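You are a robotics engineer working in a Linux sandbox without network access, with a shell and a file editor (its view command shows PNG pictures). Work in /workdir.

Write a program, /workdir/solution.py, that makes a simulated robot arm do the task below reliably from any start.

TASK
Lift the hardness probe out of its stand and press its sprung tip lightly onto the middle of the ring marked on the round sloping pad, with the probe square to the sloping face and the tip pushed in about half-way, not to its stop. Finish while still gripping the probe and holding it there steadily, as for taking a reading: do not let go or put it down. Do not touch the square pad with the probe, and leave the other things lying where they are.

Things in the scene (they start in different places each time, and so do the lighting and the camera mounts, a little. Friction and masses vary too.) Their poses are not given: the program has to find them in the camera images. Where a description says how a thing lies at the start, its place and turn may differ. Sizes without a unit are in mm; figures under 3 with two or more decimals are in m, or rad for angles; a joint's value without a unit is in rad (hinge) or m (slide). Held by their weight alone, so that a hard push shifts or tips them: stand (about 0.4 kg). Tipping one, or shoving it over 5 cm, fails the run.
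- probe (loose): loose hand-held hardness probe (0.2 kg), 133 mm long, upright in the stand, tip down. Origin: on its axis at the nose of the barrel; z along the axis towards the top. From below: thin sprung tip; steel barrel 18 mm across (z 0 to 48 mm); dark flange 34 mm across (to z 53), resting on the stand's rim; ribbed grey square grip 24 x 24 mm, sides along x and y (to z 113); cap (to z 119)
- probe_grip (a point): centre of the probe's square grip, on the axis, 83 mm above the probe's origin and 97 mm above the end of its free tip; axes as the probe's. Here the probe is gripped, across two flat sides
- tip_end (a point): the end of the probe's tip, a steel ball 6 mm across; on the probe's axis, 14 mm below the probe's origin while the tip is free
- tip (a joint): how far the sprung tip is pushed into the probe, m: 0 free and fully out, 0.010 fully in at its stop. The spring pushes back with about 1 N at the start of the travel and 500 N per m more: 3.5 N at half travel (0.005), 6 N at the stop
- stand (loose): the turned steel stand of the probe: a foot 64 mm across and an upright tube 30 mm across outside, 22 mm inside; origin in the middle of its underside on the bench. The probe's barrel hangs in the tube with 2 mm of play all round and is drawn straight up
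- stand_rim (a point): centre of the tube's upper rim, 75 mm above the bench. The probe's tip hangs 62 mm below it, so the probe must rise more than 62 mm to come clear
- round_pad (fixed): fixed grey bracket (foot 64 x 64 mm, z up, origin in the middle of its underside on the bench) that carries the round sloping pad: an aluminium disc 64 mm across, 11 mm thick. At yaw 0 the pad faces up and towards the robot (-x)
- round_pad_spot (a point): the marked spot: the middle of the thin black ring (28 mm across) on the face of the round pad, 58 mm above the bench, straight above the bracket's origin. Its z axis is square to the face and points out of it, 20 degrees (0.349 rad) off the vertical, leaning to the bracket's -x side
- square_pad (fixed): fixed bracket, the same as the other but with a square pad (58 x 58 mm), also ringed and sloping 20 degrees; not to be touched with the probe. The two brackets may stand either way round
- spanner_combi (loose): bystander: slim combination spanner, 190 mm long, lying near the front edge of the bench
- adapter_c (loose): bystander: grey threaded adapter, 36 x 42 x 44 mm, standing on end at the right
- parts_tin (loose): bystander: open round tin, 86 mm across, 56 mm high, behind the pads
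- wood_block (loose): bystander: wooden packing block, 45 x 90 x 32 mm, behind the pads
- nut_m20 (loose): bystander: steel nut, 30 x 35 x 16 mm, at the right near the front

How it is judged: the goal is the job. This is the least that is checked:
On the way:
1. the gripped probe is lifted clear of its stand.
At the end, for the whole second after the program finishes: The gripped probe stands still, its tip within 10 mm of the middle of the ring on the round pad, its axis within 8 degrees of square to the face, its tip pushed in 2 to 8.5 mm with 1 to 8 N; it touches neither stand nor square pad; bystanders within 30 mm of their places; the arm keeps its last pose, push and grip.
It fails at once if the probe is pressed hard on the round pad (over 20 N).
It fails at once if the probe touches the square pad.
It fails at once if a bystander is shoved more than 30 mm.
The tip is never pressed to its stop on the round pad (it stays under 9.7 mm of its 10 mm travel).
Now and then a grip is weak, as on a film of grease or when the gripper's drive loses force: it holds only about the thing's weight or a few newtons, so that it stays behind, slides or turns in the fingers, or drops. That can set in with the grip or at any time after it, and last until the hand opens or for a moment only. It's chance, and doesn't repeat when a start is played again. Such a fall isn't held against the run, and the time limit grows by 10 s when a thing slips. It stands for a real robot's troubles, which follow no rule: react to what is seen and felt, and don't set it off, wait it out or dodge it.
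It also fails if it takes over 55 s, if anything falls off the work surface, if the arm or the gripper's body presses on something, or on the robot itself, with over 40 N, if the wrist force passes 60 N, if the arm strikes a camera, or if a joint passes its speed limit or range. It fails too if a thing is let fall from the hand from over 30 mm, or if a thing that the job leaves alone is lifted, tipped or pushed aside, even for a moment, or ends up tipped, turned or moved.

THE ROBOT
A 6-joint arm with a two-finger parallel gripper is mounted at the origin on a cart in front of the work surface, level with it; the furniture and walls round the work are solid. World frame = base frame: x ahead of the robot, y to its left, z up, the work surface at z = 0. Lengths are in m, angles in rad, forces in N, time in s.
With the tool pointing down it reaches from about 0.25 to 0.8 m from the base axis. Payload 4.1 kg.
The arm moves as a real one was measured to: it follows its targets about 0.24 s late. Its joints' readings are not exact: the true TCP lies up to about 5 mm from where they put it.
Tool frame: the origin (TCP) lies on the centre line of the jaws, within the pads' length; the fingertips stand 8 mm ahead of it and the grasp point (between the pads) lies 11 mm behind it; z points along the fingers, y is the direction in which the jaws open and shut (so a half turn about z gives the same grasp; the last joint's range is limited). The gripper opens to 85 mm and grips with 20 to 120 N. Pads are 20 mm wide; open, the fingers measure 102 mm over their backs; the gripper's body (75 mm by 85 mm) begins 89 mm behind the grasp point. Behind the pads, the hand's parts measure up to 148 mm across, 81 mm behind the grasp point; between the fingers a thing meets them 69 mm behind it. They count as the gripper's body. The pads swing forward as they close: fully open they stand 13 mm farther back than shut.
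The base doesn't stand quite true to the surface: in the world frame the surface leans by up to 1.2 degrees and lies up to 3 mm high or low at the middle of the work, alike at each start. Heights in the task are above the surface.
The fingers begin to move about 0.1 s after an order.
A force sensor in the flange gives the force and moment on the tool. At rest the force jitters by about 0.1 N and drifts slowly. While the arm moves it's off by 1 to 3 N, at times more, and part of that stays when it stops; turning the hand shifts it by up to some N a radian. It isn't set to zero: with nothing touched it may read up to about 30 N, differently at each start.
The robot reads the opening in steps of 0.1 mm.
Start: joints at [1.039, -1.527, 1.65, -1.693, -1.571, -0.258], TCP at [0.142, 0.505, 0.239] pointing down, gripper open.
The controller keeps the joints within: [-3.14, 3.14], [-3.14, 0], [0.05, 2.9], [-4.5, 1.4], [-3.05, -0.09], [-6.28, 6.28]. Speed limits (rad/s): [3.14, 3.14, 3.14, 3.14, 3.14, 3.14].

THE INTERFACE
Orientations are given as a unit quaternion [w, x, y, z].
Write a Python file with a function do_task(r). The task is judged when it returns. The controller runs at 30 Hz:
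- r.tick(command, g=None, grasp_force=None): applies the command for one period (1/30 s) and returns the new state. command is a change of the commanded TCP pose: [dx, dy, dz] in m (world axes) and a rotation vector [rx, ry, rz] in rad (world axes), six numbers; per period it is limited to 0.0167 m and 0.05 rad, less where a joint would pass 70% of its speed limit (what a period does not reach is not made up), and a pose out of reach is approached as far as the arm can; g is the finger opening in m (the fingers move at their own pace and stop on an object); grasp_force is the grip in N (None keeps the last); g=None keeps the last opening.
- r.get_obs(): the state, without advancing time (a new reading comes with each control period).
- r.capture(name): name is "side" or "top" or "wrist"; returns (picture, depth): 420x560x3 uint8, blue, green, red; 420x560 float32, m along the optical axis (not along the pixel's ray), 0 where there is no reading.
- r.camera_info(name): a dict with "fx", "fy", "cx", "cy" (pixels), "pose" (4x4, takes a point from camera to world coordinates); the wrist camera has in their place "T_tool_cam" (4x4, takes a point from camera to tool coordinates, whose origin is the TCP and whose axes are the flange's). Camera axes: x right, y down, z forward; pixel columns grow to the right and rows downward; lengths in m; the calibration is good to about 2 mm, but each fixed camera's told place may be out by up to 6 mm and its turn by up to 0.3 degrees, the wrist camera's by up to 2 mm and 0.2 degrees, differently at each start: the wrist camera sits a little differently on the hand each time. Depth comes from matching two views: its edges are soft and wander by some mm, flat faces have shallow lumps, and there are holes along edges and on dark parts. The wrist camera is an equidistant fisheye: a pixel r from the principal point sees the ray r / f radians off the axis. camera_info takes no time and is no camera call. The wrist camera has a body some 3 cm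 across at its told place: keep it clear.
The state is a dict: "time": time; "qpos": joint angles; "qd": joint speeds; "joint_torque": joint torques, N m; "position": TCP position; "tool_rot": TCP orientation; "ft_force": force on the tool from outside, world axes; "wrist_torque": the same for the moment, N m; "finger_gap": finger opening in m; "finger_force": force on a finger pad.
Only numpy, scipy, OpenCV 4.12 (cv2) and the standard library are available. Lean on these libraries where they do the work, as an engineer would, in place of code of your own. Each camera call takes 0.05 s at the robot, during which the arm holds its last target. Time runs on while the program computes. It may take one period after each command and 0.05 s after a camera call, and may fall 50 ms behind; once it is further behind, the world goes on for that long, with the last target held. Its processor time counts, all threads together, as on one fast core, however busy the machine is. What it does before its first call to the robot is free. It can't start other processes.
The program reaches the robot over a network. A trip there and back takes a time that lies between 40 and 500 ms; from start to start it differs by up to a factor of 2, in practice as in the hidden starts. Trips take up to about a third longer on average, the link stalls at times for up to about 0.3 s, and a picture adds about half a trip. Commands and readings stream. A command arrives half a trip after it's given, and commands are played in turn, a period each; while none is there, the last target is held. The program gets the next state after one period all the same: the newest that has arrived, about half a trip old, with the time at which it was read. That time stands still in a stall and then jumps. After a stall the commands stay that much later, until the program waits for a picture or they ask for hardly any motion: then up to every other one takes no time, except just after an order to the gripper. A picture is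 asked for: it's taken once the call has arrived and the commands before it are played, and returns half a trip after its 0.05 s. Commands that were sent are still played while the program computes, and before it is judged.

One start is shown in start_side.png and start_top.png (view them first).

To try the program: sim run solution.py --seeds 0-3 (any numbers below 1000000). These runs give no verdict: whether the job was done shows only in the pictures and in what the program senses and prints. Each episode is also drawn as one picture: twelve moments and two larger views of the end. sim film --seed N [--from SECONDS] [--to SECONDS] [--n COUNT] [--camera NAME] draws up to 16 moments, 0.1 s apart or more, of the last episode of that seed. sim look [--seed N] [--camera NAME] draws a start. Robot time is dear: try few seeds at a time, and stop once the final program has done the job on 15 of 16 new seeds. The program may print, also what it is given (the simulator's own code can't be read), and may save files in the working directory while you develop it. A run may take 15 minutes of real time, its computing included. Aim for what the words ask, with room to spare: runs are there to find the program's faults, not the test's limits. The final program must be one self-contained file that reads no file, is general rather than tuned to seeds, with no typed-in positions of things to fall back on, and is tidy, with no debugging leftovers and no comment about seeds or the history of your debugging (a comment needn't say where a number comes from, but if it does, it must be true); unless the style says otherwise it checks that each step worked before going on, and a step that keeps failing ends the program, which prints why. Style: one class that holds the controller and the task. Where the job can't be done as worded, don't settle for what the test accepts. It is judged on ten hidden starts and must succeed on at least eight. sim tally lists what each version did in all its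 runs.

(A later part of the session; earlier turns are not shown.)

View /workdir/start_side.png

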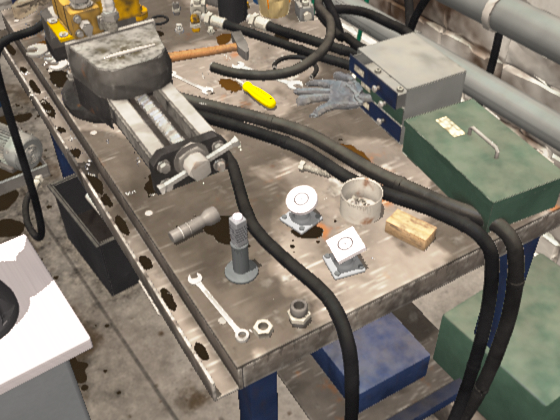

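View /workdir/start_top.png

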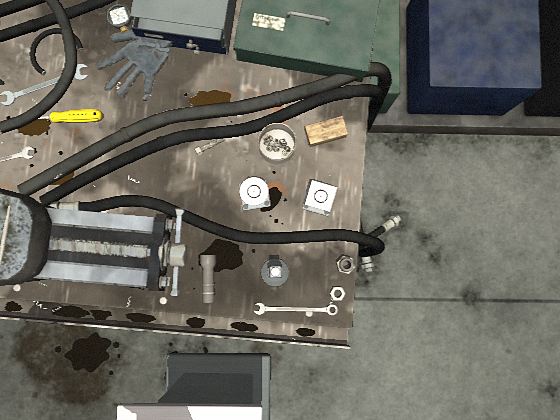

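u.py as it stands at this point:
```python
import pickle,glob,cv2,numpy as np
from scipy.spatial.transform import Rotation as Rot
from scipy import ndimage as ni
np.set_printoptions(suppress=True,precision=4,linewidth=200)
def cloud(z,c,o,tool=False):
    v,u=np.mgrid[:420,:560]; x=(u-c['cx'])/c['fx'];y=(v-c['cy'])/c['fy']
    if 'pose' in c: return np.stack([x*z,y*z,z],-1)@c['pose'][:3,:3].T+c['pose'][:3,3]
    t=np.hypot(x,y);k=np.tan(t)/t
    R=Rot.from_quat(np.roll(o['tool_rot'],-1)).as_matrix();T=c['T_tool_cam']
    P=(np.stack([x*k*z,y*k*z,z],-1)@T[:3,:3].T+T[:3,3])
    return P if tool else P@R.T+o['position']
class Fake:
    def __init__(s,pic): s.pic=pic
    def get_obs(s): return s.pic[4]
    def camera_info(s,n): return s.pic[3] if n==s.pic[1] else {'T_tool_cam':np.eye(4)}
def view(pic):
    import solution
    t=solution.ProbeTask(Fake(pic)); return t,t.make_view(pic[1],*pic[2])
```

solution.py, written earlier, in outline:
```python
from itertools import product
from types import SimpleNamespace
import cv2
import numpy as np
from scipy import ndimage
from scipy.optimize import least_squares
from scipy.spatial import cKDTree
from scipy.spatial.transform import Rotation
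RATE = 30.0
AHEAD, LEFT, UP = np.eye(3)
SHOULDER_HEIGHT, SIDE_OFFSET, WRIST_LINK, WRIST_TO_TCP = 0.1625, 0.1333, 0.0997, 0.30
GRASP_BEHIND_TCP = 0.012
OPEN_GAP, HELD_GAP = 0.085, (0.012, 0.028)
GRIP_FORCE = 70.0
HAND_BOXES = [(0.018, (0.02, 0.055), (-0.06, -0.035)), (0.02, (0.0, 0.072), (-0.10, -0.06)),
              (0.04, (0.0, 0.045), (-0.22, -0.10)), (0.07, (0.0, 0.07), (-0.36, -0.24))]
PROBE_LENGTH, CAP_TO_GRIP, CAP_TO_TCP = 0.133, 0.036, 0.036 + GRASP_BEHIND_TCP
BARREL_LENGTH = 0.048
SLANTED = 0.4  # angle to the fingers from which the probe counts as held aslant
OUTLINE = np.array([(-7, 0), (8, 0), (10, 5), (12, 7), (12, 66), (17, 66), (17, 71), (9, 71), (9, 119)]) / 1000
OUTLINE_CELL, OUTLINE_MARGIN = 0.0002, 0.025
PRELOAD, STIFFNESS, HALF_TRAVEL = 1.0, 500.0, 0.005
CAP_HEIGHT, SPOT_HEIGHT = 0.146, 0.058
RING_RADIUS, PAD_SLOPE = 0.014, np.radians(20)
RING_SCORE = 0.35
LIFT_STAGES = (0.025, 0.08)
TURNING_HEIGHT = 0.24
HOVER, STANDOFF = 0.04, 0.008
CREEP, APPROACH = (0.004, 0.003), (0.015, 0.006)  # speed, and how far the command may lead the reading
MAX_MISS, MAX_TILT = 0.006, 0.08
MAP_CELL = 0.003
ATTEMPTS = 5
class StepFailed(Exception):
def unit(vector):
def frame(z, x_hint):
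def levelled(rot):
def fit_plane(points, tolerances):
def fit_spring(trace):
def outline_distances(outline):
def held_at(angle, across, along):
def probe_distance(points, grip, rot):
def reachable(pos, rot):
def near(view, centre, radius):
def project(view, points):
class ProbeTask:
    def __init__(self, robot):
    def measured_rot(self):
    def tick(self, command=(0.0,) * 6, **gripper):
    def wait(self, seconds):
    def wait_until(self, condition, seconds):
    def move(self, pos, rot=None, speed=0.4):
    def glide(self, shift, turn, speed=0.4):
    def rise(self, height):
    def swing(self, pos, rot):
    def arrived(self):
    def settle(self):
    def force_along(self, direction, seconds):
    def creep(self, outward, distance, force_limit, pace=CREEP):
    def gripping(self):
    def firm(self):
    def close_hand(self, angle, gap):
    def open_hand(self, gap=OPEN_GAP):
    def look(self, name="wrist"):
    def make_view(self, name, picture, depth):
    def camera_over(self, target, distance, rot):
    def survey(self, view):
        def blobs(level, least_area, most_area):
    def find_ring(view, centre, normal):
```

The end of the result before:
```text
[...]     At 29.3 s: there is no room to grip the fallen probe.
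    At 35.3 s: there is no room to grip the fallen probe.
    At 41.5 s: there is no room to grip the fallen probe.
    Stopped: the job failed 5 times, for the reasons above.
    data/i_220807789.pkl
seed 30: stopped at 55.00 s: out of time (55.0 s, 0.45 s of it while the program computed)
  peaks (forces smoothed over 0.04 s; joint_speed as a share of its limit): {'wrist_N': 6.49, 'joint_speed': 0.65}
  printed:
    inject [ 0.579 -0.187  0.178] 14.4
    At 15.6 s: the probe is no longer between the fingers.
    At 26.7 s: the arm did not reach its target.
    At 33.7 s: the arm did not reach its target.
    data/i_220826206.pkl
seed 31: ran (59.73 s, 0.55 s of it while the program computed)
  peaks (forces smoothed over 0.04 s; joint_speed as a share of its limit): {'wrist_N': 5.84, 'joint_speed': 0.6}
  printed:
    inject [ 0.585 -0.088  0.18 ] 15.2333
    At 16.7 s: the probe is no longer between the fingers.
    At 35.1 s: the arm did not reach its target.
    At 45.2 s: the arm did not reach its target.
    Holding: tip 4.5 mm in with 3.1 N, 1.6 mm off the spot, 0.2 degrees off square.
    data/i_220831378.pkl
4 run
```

```bash
cd /workdir; cat > v3.py <<'E'
from u import *
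import solution as S, sys
rows=[]
for f in sys.argv[1:]:
    D=pickle.load(open(f'data/{f}.pkl','rb')); P=D['pics']; print(f,[(round(p[4]['time'],1),round(p[4]['finger_gap'],3)) for p in P])
    t,ov=view(P[0]); cap,pl,_=t.survey(ov); t,v1=view(P[1]); t.pad=t.measure_pad(v1,pl[0]); 
    k=[i for i,p in enumerate(P) if p[4]['finger_gap']<.03][0]; _,v2=view(P[k-1]); t.seat=t.measure_seat(v2,cap)
    t.scene=[ov.points+(t.pad.spot-pl[0])*[1,1,0],v1.points,v2.points]
    j=[i for i,p in enumerate(P) if i>k and p[4]['finger_gap']>.08 and p[4]['position'][2]<.25][0]
    _,v=view(P[j]); t.pos=P[j][4]['position']; g,r=t.locate_fallen(v,v.pose[:3,3],.14); t.map_obstacles(v,g,r)
    print(g,r.as_matrix()[:,2],'faces',r.as_matrix()[2,:2])
    faces=sorted(r.apply([S.AHEAD,S.LEFT,-S.AHEAD,-S.LEFT]),key=S.UP.dot,reverse=True)
    for face in faces[:2]:
      for d in (45,65,90,105):
        h=S.frame(r.apply(S.UP),face)*Rot.from_euler('y',-np.radians(d)); print(round(face[2],2),d,S.reachable(g,h),[np.round(np.array(t.clearance(g+sh*r.apply(S.UP),h,.034))*1e3) for sh in (-.02,-.012,.003,.012)])
    im=P[j][2][0].copy()
    for w in (-.036,0,.097):
        a,b=S.project(v,g+w*r.apply(S.UP)); cv2.circle(im,(int(a),int(b)),2,(0,0,255),-1)
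    c=t.map_cells(g[None]); H=t.heights[c[0][0]-40:c[0][0]+40,c[1][0]-40:c[1][0]+40][::-1,::-1]
    H=cv2.applyColorMap(np.clip((H+.01)/.09*255,0,255).astype(np.uint8),cv2.COLORMAP_TURBO)
    rows.append(np.hstack([cv2.resize(im[40:250,160:440],None,fx=2,fy=2),cv2.resize(H,(420,420),interpolation=0)]))
    for (o,p,_),(o2,p2,_) in zip(D['log'][::15],D['log'][15::15]):
        if f in('i_220826206','i_220831378') and 20<o['time']<46: print('%.1f'%o['time'],((o['position']-p)*1e3).round(1),o['position'].round(2),o['qpos'].round(2),round(np.abs(o['qd']).max(),2))
cv2.imwrite('m.png',np.vstack([np.hstack(rows[:2]),np.hstack(rows[2:])]))
E
python3 v3.py i_220817603 i_220807789 i_220826206 i_220831378
```

View /workdir/m.png

```text
i_220817603 [(0.3, 0.085), (4.9, 0.085), (7.1, 0.085), (11.2, 0.022), (12.9, 0.022), (15.0, 0.0), (18.6, 0.085), (23.1, 0.085), (27.7, 0.085), (32.2, 0.085), (36.8, 0.085), (41.2, 0.085), (45.8, 0.085), (50.3, 0.085)]
[ 0.5877 -0.0655  0.0103] [-0.0062 -0.999   0.0445] faces [0.9981 0.0437]
1.0 45 True [array([ -20., -119.]), array([ -12., -119.]), array([ -3., -80.]), array([ -2., -84.])]
1.0 65 True [array([-22., -67.]), array([ -8., -52.]), array([ -0., -56.]), array([ -1., -43.])]
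1.0 90 True [array([-19., -12.]), array([-13., -13.]), array([  3., -12.]), array([  3., -12.])]
1.0 105 True [array([-17., -14.]), array([-10., -13.]), array([  1., -10.]), array([ 1., -8.])]
0.04 45 False [array([ -42., -224.]), array([ -41., -224.]), array([ -36., -206.]), array([ -30., -206.])]
0.04 65 False [array([ -43., -209.]), array([ -41., -187.]), array([ -38., -186.]), array([ -35., -163.])]
0.04 90 False [array([-42., -92.]), array([-41., -91.]), array([-38., -80.]), array([-34., -82.])]
0.04 105 False [array([-41., -84.]), array([-40., -84.]), array([-37., -84.]), array([-33., -83.])]
i_220807789 [(0.4, 0.085), (5.3, 0.085), (7.6, 0.085), (12.4, 0.022), (14.3, 0.022), (16.5, 0.0), (20.2, 0.085), (23.2, 0.085), (26.3, 0.085), (29.3, 0.085), (32.3, 0.085), (35.3, 0.085), (38.3, 0.085), (41.5, 0.085)]
[ 0.6632 -0.1864  0.0133] [-0.9962 -0.0715  0.0502] faces [0.9984 0.0258]
1.0 45 False [array([-25.,  -9.]), array([-18.,  -3.]), array([-38., -25.]), array([-46., -35.])]
1.0 65 True [array([-15., -14.]), array([ -1., -19.]), array([-41., -26.]), array([-45., -29.])]
1.0 90 True [array([  2., -21.]), array([  2., -20.]), array([-45., -20.]), array([-46., -20.])]
1.0 105 True [array([  0., -21.]), array([  1., -20.]), array([-42., -16.]), array([-47., -13.])]
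0.03 45 False [array([ -33., -178.]), array([ -33., -176.]), array([-15., -96.]), array([-15., -88.])]
0.03 65 False [array([-26., -93.]), array([ -16., -110.]), array([ -15., -125.]), array([ -15., -126.])]
0.03 90 False [array([ -16., -126.]), array([ -15., -126.]), array([ -15., -166.]), array([ -15., -172.])]
0.03 105 False [array([ -15., -184.]), array([ -15., -185.]), array([ -14., -184.]), array([ -14., -185.])]
i_220826206 [(0.3, 0.085), (5.3, 0.085), (7.5, 0.085), (11.7, 0.022), (13.6, 0.022), (15.6, 0.0), (19.1, 0.085), (21.3, 0.085), (30.7, 0.046), (35.3, 0.046), (37.5, 0.046), (45.6, 0.02), (50.6, 0.02)]
[ 0.6325 -0.2688  0.0117] [-0.8154  0.5762  0.0553] faces [ 0.998  -0.0315]
1.0 45 False [array([-3., 16.]), array([-3., 16.]), array([-2., 18.]), array([-1., 22.])]
1.0 65 True [array([-2., 33.]), array([-1., 33.]), array([-0., 34.]), array([  0., -11.])]
1.0 90 True [array([ 2., 44.]), array([ 2., 26.]), array([  3., -16.]), array([  3., -15.])]
1.0 105 True [array([ 0., -2.]), array([  1., -21.]), array([  2., -18.]), array([  2., -16.])]
0.03 45 False [array([-17., -65.]), array([-17., -64.]), array([-15., -63.]), array([-15., -63.])]
0.03 65 False [array([-16., -62.]), array([-16., -62.]), array([-15., -61.]), array([-15., -61.])]
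0.03 90 False [array([-16., -61.]), array([-15., -60.]), array([-15., -60.]), array([-14., -81.])]
0.03 105 False [array([-15., -60.]), array([-15., -74.]), array([-14., -83.]), array([-14., -84.])]
20.1 [-85.3  44.5  49.3] [ 0.6  -0.25  0.27] [-0.6  -1.22  1.21 -1.56 -1.57 -2.46] 1.12
20.6 [-13.7   7.    8.2] [ 0.68 -0.29  0.22] [-0.58 -0.98  0.96 -1.56 -1.57 -3.  ] 0.63
21.7 [ 23.6 -11.3  21. ] [ 0.7  -0.3   0.21] [-0.58 -0.94  0.91 -1.55 -1.57 -3.09] 0.0
22.2 [ 45.  -21.9  37.9] [ 0.67 -0.28  0.19] [-0.59 -0.76  0.65 -1.19 -1.57 -3.1 ] 1.58
22.7 [ 2.6 -1.6 73.3] [ 0.63 -0.26  0.15] [-0.59 -0.43  0.14 -0.66 -1.58 -3.1 ] 0.27
23.2 [-0.6  0.1 38.3] [ 0.62 -0.26  0.08] [-0.59 -0.49  0.46 -0.89 -1.58 -3.11] 0.49
23.7 [-0.4  0.6 22. ] [ 0.62 -0.26  0.04] [-0.59 -0.5   0.56 -0.99 -1.58 -3.11] 0.11
24.2 [-1.7  0.8  1.8] [ 0.62 -0.26  0.02] [-0.59 -0.5   0.61 -1.03 -1.58 -3.11] 0.04
24.7 [-1.8  0.8 -0. ] [ 0.62 -0.26  0.02] [-0.59 -0.5   0.61 -1.04 -1.58 -3.11] 0.0
25.2 [-1.8  0.8 -0.1] [ 0.62 -0.26  0.02] [-0.59 -0.5   0.61 -1.04 -1.58 -3.11] 0.0
25.7 [-1.8  0.8 -0.1] [ 0.62 -0.26  0.02] [-0.59 -0.5   0.61 -1.04 -1.58 -3.11] 0.0
26.2 [-1.8  0.8 -0.1] [ 0.62 -0.26  0.02] [-0.59 -0.5   0.61 -1.04 -1.58 -3.11] 0.0
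26.7 [-1.8  0.8 -0.1] [ 0.62 -0.26  0.02] [-0.59 -0.5   0.61 -1.04 -1.58 -3.11] 0.0
27.2 [ -1.9   0.8 -67.8] [ 0.62 -0.26  0.02] [-0.59 -0.5   0.61 -1.04 -1.58 -3.11] 0.06
27.7 [  -1.     0.2 -108.9] [ 0.62 -0.26  0.08] [-0.59 -0.5   0.46 -0.88 -1.58 -3.11] 0.71
28.2 [ -9.6   4.1 -26.6] [ 0.61 -0.26  0.18] [-0.6  -0.43  0.07 -0.57 -1.58 -3.11] 0.23
28.7 [-9.6  3.  -7.5] [ 0.61 -0.26  0.2 ] [-0.6  -0.78  0.64 -0.99 -1.58 -3.12] 2.04
29.2 [ 16.4 -11.8 -49.8] [ 0.61 -0.26  0.2 ] [-0.6  -1.14  1.25 -1.61 -1.57 -3.11] 0.35
29.7 [ 16.8 -12.1 -51.4] [ 0.58 -0.24  0.24] [-0.61 -1.26  1.32 -1.6  -1.55 -2.69] 1.22
30.2 [-12.5   5.2 -10.7] [ 0.55 -0.22  0.28] [-0.63 -1.35  1.35 -1.54 -1.54 -2.24] 0.28
31.1 [-15.    6.7  -7.6] [ 0.55 -0.22  0.28] [-0.63 -1.36  1.35 -1.53 -1.54 -2.2 ] 0.0
31.6 [-15.    6.7  -7.6] [ 0.55 -0.22  0.28] [-0.63 -1.36  1.35 -1.53 -1.54 -2.2 ] 0.0
32.1 [-15.    6.7  -7.6] [ 0.55 -0.22  0.28] [-0.63 -1.36  1.35 -1.53 -1.54 -2.2 ] 0.0
32.6 [-15.    6.7  -7.6] [ 0.55 -0.22  0.28] [-0.63 -1.36  1.35 -1.53 -1.54 -2.2 ] 0.0
33.1 [-15.    6.7  -7.6] [ 0.55 -0.22  0.28] [-0.63 -1.36  1.35 -1.53 -1.54 -2.2 ] 0.0
33.6 [-15.    6.7  -7.6] [ 0.55 -0.22  0.28] [-0.63 -1.36  1.35 -1.53 -1.54 -2.2 ] 0.0
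34.1 [-19.5   8.7 -10.3] [ 0.55 -0.22  0.28] [-0.63 -1.36  1.35 -1.54 -1.54 -2.2 ] 0.04
34.6 [-22.7  10.2 -12. ] [ 0.55 -0.22  0.28] [-0.61 -1.36  1.34 -1.55 -1.57 -2.18] 0.18
35.7 [-38.6  18.3   5.7] [ 0.56 -0.23  0.29] [-0.61 -1.34  1.3  -1.54 -1.57 -2.18] 0.0
36.2 [-103.5   50.1   43.1] [ 0.59 -0.24  0.28] [-0.6  -1.27  1.25 -1.55 -1.57 -2.35] 0.91
36.7 [-47.3  22.4  11.6] [ 0.67 -0.28  0.23] [-0.58 -1.04  1.03 -1.56 -1.57 -2.89] 1.02
37.8 [-4.5  3.4  4.7] [ 0.7  -0.29  0.21] [-0.58 -0.93  0.91 -1.55 -1.57 -3.12] 0.0
38.3 [24.5 -5.9 41.9] [ 0.68 -0.29  0.2 ] [-0.58 -0.96  0.99 -1.59 -1.57 -3.12] 0.51
38.8 [-12.6   5.8  75. ] [ 0.65 -0.28  0.15] [-0.59 -1.02  1.2  -1.71 -1.58 -3.14] 0.21
39.2 [-14.1   6.2  41.3] [ 0.65 -0.28  0.08] [-0.59 -0.98  1.31 -1.85 -1.58 -3.14] 0.37
39.8 [-13.7   6.1  17.9] [ 0.65 -0.28  0.04] [-0.59 -0.94  1.37 -1.94 -1.58 -3.14] 0.05
40.3 [-14.7   6.6  -1.8] [ 0.64 -0.28  0.02] [-0.59 -0.93  1.39 -1.98 -1.58 -3.14] 0.08
40.8 [-15.    6.7  -7.5] [ 0.64 -0.28  0.01] [-0.59 -0.92  1.4  -2.   -1.58 -3.14] 0.0
41.3 [-14.9   6.7  -6.2] [ 0.64 -0.28  0.01] [-0.59 -0.92  1.4  -2.   -1.58 -3.14] 0.0
41.8 [-14.9   6.7  -5.5] [ 0.64 -0.28  0.01] [-0.59 -0.92  1.4  -2.   -1.58 -3.14] 0.01
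42.3 [-15.    6.7  -7. ] [ 0.64 -0.28  0.01] [-0.59 -0.92  1.4  -2.   -1.58 -3.14] 0.01
42.8 [-14.8   6.6  -7.3] [ 0.64 -0.28  0.01] [-0.59 -0.92  1.41 -2.01 -1.58 -3.14] 0.0
43.3 [-16.5   7.4 -35.6] [ 0.64 -0.28  0.01] [-0.59 -0.92  1.4  -2.   -1.58 -3.14] 0.05
43.8 [-15.2   6.8 -64.7] [ 0.65 -0.28  0.04] [-0.59 -0.94  1.37 -1.95 -1.58 -3.14] 0.07
44.3 [ -14.9    6.6 -136.9] [ 0.65 -0.28  0.08] [-0.59 -0.98  1.32 -1.86 -1.58 -3.14] 0.4
44.8 [-14.1   6.1 -62.8] [ 0.65 -0.28  0.18] [-0.59 -1.03  1.13 -1.61 -1.58 -3.14] 0.49
45.7 [-15.    6.7  -7.9] [ 0.65 -0.28  0.24] [-0.59 -1.04  1.   -1.48 -1.58 -3.14] 0.0
i_220831378 [(0.3, 0.085), (5.2, 0.085), (7.6, 0.085), (12.3, 0.023), (14.2, 0.023), (16.7, 0.0), (20.5, 0.085), (23.7, 0.085), (32.1, 0.019), (36.0, 0.019), (42.2, 0.019), (46.6, 0.019), (47.9, 0.019), (52.8, 0.019), (57.8, 0.019)]
[ 0.6667 -0.1512  0.0121] [-0.9424 -0.3292  0.0591] faces [ 0.9978 -0.0306]
1.0 45 False [array([-24.,   4.]), array([-17.,   3.]), array([ -3., -10.]), array([-1., -6.])]
1.0 65 True [array([-22.,   7.]), array([-7.,  7.]), array([-1.,  4.]), array([-0.,  9.])]
1.0 90 True [array([-28.,  13.]), array([ 2., 13.]), array([  3., -17.]), array([  3., -17.])]
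1.0 105 True [array([-27.,  19.]), array([0., 2.]), array([  2., -22.]), array([  2., -19.])]
0.03 45 False [array([ -49., -151.]), array([ -49., -150.]), array([ -15., -150.]), array([ -15., -149.])]
0.03 65 False [array([ -49., -144.]), array([ -49., -144.]), array([ -15., -142.]), array([ -15., -140.])]
0.03 90 False [array([-47., -99.]), array([-16., -96.]), array([ -21., -120.]), array([ -75., -122.])]
0.03 105 False [array([-32., -91.]), array([ -15., -123.]), array([ -18., -122.]), array([ -71., -122.])]
21.1 [-17.2  -9.7   8.6] [ 0.58 -0.2   0.29] [-0.56 -1.32  1.28 -1.53 -1.57 -2.13] 0.04
21.6 [-51.  -29.1  25.5] [ 0.59 -0.2   0.28] [-0.53 -1.29  1.26 -1.54 -1.57 -2.28] 0.55
22.1 [-64.2 -36.9  32.3] [ 0.63 -0.17  0.26] [-0.47 -1.21  1.2  -1.56 -1.57 -2.72] 1.14
22.6 [-41.4 -23.9  20.9] [ 0.69 -0.14  0.24] [-0.39 -1.09  1.1  -1.58 -1.57 -3.32] 1.09
23.1 [-7.  -4.1  3.5] [ 0.72 -0.12  0.22] [-0.35 -1.    1.01 -1.58 -1.57 -3.73] 0.46
24.3 [24.9 12.4 20.9] [ 0.73 -0.12  0.21] [-0.34 -0.98  0.99 -1.58 -1.57 -3.81] 0.0
24.8 [53.9 26.6 44.7] [ 0.71 -0.13  0.19] [-0.31 -0.89  0.86 -1.39 -1.69 -3.77] 1.03
25.3 [ 3.7  1.9 73.3] [ 0.66 -0.15  0.15] [-0.27 -0.63  0.55 -0.96 -1.93 -3.63] 0.17
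25.8 [ 0.8  0.1 42.6] [ 0.66 -0.15  0.09] [-0.26 -0.61  0.68 -1.08 -1.95 -3.62] 0.37
26.3 [ 1.   1.  22.5] [ 0.66 -0.15  0.04] [-0.26 -0.59  0.76 -1.17 -1.95 -3.62] 0.1
26.8 [0.1 0.1 1.9] [ 0.66 -0.15  0.02] [-0.26 -0.58  0.79 -1.22 -1.95 -3.62] 0.03
27.3 [-0. -0.  0.] [ 0.66 -0.15  0.02] [-0.26 -0.58  0.79 -1.22 -1.95 -3.62] 0.0
27.8 [0.1 0.1 1.9] [ 0.66 -0.15  0.02] [-0.26 -0.58  0.79 -1.22 -1.95 -3.62] 0.0
28.3 [0.1 0.1 2.2] [ 0.66 -0.15  0.02] [-0.26 -0.58  0.8  -1.22 -1.95 -3.62] 0.01
28.8 [0.  0.  0.3] [ 0.66 -0.15  0.02] [-0.26 -0.58  0.8  -1.23 -1.95 -3.62] 0.01
29.3 [ 0.1 -0.1 -0.4] [ 0.66 -0.15  0.02] [-0.26 -0.58  0.8  -1.23 -1.95 -3.62] 0.0
29.8 [ -1.3  -1.3 -28.7] [ 0.66 -0.15  0.02] [-0.26 -0.58  0.8  -1.23 -1.95 -3.62] 0.04
30.3 [ -0.1  -0.1 -63.6] [ 0.66 -0.15  0.04] [-0.26 -0.59  0.76 -1.17 -1.95 -3.62] 0.08
30.8 [   0.5   -0.1 -120.4] [ 0.66 -0.15  0.1 ] [-0.26 -0.61  0.65 -1.05 -1.95 -3.62] 0.48
31.3 [  2.6  -0.7 -36.7] [ 0.66 -0.15  0.2 ] [-0.26 -0.52  0.22 -0.7  -1.95 -3.62] 1.01
32.3 [-6.3  0.4 -4.1] [ 0.65 -0.15  0.24] [-0.26 -0.48  0.05 -0.58 -1.95 -3.62] 0.0
32.8 [-6.3  0.4 -4. ] [ 0.65 -0.15  0.24] [-0.26 -0.48  0.05 -0.58 -1.95 -3.62] 0.0
33.3 [-6.3  0.4 -4. ] [ 0.65 -0.15  0.24] [-0.26 -0.48  0.05 -0.58 -1.95 -3.62] 0.0
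33.8 [-6.3  0.4 -4. ] [ 0.65 -0.15  0.24] [-0.26 -0.48  0.05 -0.58 -1.95 -3.62] 0.0
34.3 [-6.3  0.4 -4. ] [ 0.65 -0.15  0.24] [-0.26 -0.48  0.05 -0.58 -1.95 -3.62] 0.0
34.8 [-6.3  0.4 -4. ] [ 0.65 -0.15  0.24] [-0.26 -0.48  0.05 -0.58 -1.95 -3.62] 0.0
35.3 [-6.3  0.4 -4. ] [ 0.65 -0.15  0.24] [-0.26 -0.48  0.05 -0.58 -1.95 -3.62] 0.0
36.4 [-6.3  0.4 -7.2] [ 0.65 -0.15  0.24] [-0.26 -0.48  0.05 -0.58 -1.95 -3.62] 0.0
36.8 [-7.1  0.4 -6. ] [ 0.65 -0.15  0.24] [-0.26 -0.49  0.05 -0.58 -1.95 -3.62] 0.12
37.3 [-3.7 -1.4 -3.8] [ 0.65 -0.15  0.24] [-0.33 -0.89  0.75 -1.14 -1.8  -3.77] 1.77
37.8 [ -4.4 -10.7  -4.7] [ 0.65 -0.15  0.24] [-0.43 -1.17  1.2  -1.59 -1.58 -3.89] 0.16
38.3 [ -0.7 -23.   -4.7] [ 0.65 -0.14  0.24] [-0.42 -1.19  1.24 -1.62 -1.57 -3.64] 0.83
38.9 [  0.9 -28.4  -4.7] [ 0.64 -0.12  0.24] [-0.39 -1.22  1.28 -1.63 -1.57 -3.07] 1.32
39.3 [  1.  -28.9  -4.7] [ 0.63 -0.1   0.24] [-0.36 -1.25  1.32 -1.64 -1.57 -2.42] 1.35
39.8 [ -2.  -18.7  -4.7] [ 0.62 -0.07  0.24] [-0.33 -1.28  1.35 -1.65 -1.57 -1.74] 1.17
40.4 [-6.3 -4.4 -0.7] [ 0.62 -0.05  0.24] [-0.3  -1.29  1.38 -1.65 -1.57 -1.28] 0.57
40.8 [-8.1 -0.2 21.3] [ 0.62 -0.05  0.24] [-0.26 -1.28  1.36 -1.64 -1.64 -1.12] 0.67
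41.4 [-9.   0.4 29.3] [ 0.62 -0.05  0.21] [-0.06 -1.09  1.22 -1.45 -2.07 -0.8 ] 0.39
42.3 [-7.7  0.5 -4.7] [ 0.62 -0.05  0.18] [-0.04 -1.05  1.26 -1.49 -2.13 -0.76] 0.0
42.8 [-7.7  0.5 -4.7] [ 0.62 -0.05  0.18] [-0.04 -1.05  1.26 -1.49 -2.13 -0.76] 0.0
43.3 [-7.7  0.5 -4.7] [ 0.62 -0.05  0.18] [-0.04 -1.05  1.26 -1.49 -2.13 -0.76] 0.0
43.8 [-7.7  0.5 -4.7] [ 0.62 -0.05  0.18] [-0.04 -1.05  1.26 -1.49 -2.13 -0.76] 0.0
44.3 [-7.7  0.5 -4.7] [ 0.62 -0.05  0.18] [-0.04 -1.05  1.26 -1.49 -2.13 -0.76] 0.0
44.8 [-7.7  0.5 -4.7] [ 0.62 -0.05  0.18] [-0.04 -1.05  1.26 -1.49 -2.13 -0.76] 0.0
45.3 [-6.6  0.9 -8.1] [ 0.62 -0.05  0.18] [-0.04 -1.05  1.26 -1.49 -2.13 -0.76] 0.0
45.8 [ -1.1   3.1 -24.5] [ 0.62 -0.05  0.18] [-0.04 -1.05  1.26 -1.48 -2.13 -0.76] 0.08
```

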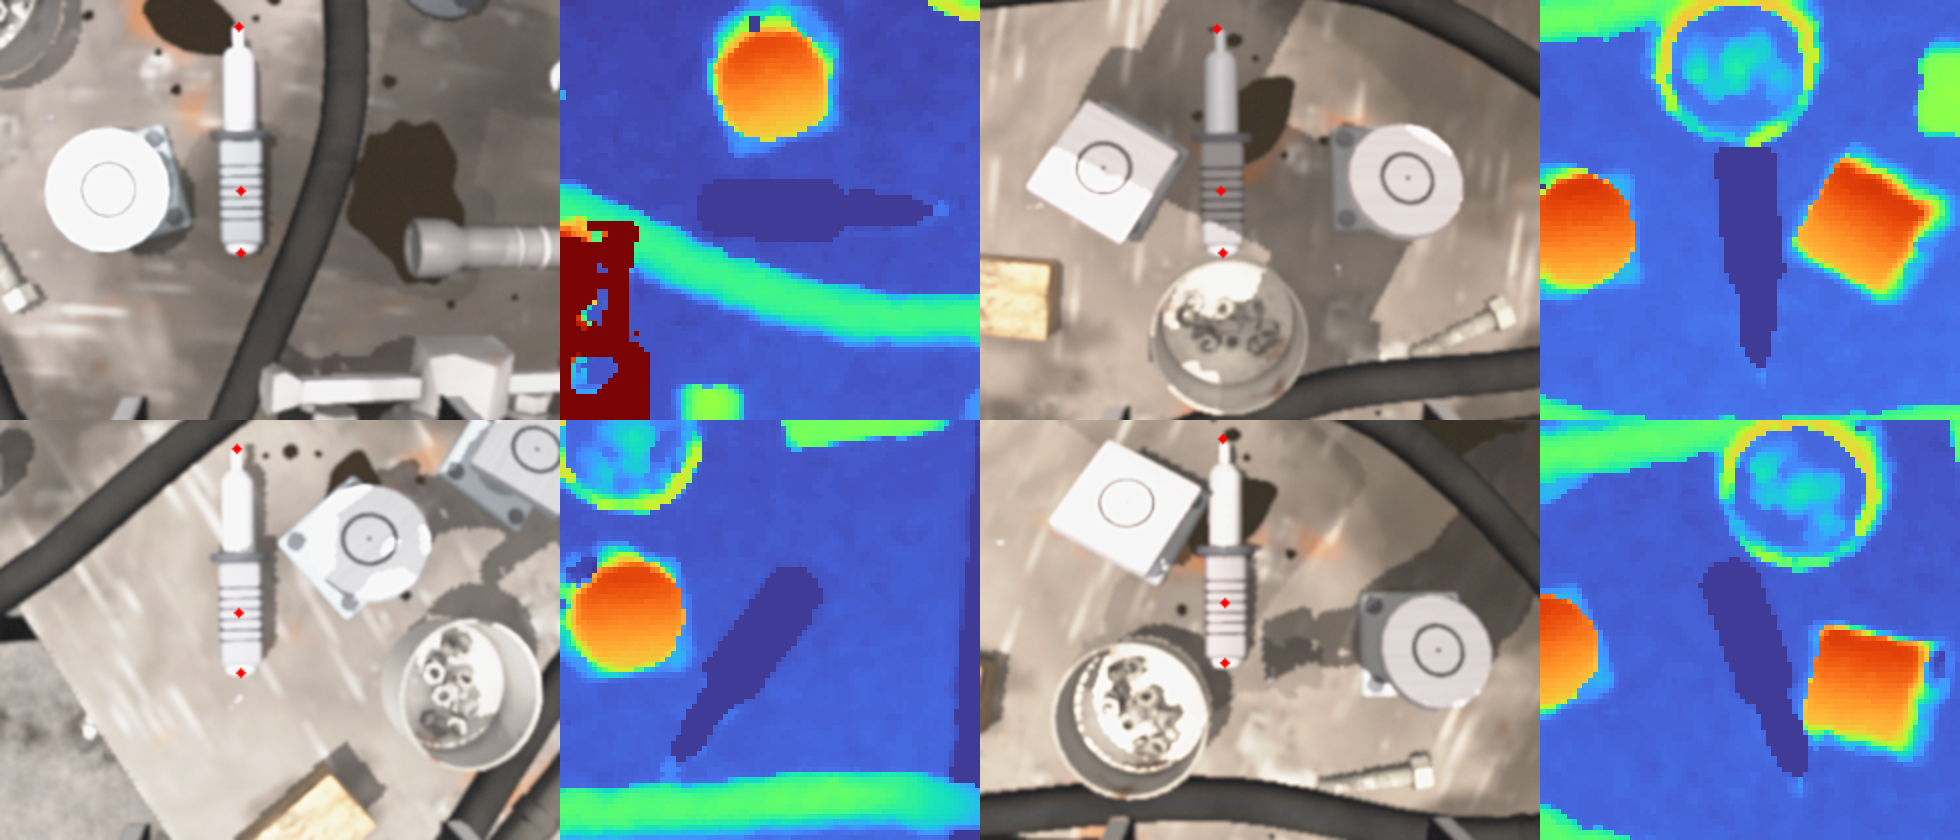

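```bash
cd /workdir; cat > v4.py <<'E'
from u import *
import solution as S
D=pickle.load(open('data/i_220826206.pkl','rb')); row=[]
for i in (5,4,8,7):
    _,_,(im,z),c,o=D['pics'][i]; P=cloud(z,c,o,True); Q=P[(z>0)&(P[...,2]<.02)]*1000
    g=np.full((520,480,3),255,np.uint8)
    for k in range(-80,81,20): cv2.line(g,(240+3*k,0),(240+3*k,520),(220,220,220))
    for k in range(-140,21,20): cv2.line(g,(0,440+3*k),(480,440+3*k),(220,220,220))
    col=cv2.applyColorMap(np.clip((Q[:,0]+10)*5,0,255).astype(np.uint8)[None],cv2.COLORMAP_TURBO)[0]
    for q,cc in zip(Q,col): cv2.circle(g,(int(240+3*q[1]),int(440+3*q[2])),0,cc.tolist())
    cv2.putText(g,str(o['finger_gap']),(5,510),0,.6,(0,0,0)); row.append(g)
    print([ (zz,np.percentile(Q[abs(Q[:,2]-zz)<5][:,0],95).round(),np.percentile(abs(Q[abs(Q[:,2]-zz)<5][:,1]),98).round()) for zz in range(-100,-10,10) if (abs(Q[:,2]-zz)<5).any()])
cv2.imwrite('m.png',np.hstack(row))
E
python3 v4.py | sed 's/np.float64//g'
```

View /workdir/m.png

```text
[(-100, (16.0), (52.0)), (-90, (15.0), (54.0)), (-80, (12.0), (40.0)), (-70, (12.0), (53.0)), (-60, (9.0), (61.0)), (-50, (9.0), (44.0)), (-40, (9.0), (45.0)), (-30, (9.0), (23.0)), (-20, (9.0), (58.0))]
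[(-100, (16.0), (56.0)), (-90, (15.0), (56.0)), (-80, (12.0), (48.0)), (-70, (12.0), (57.0)), (-60, (9.0), (78.0)), (-50, (9.0), (35.0)), (-40, (12.0), (25.0)), (-30, (12.0), (30.0)), (-20, (12.0), (30.0))]
[(-100, (16.0), (62.0)), (-90, (14.0), (60.0)), (-80, (12.0), (59.0)), (-70, (12.0), (73.0)), (-60, (9.0), (66.0)), (-50, (9.0), (52.0)), (-40, (9.0), (58.0)), (-30, (10.0), (67.0)), (-20, (10.0), (39.0))]
[(-100, (16.0), (72.0)), (-90, (12.0), (73.0)), (-80, (12.0), (91.0)), (-70, (9.0), (75.0)), (-60, (9.0), (66.0)), (-50, (9.0), (80.0)), (-40, (9.0), (65.0)), (-30, (10.0), (60.0)), (-20, (10.0), (70.0))]
```

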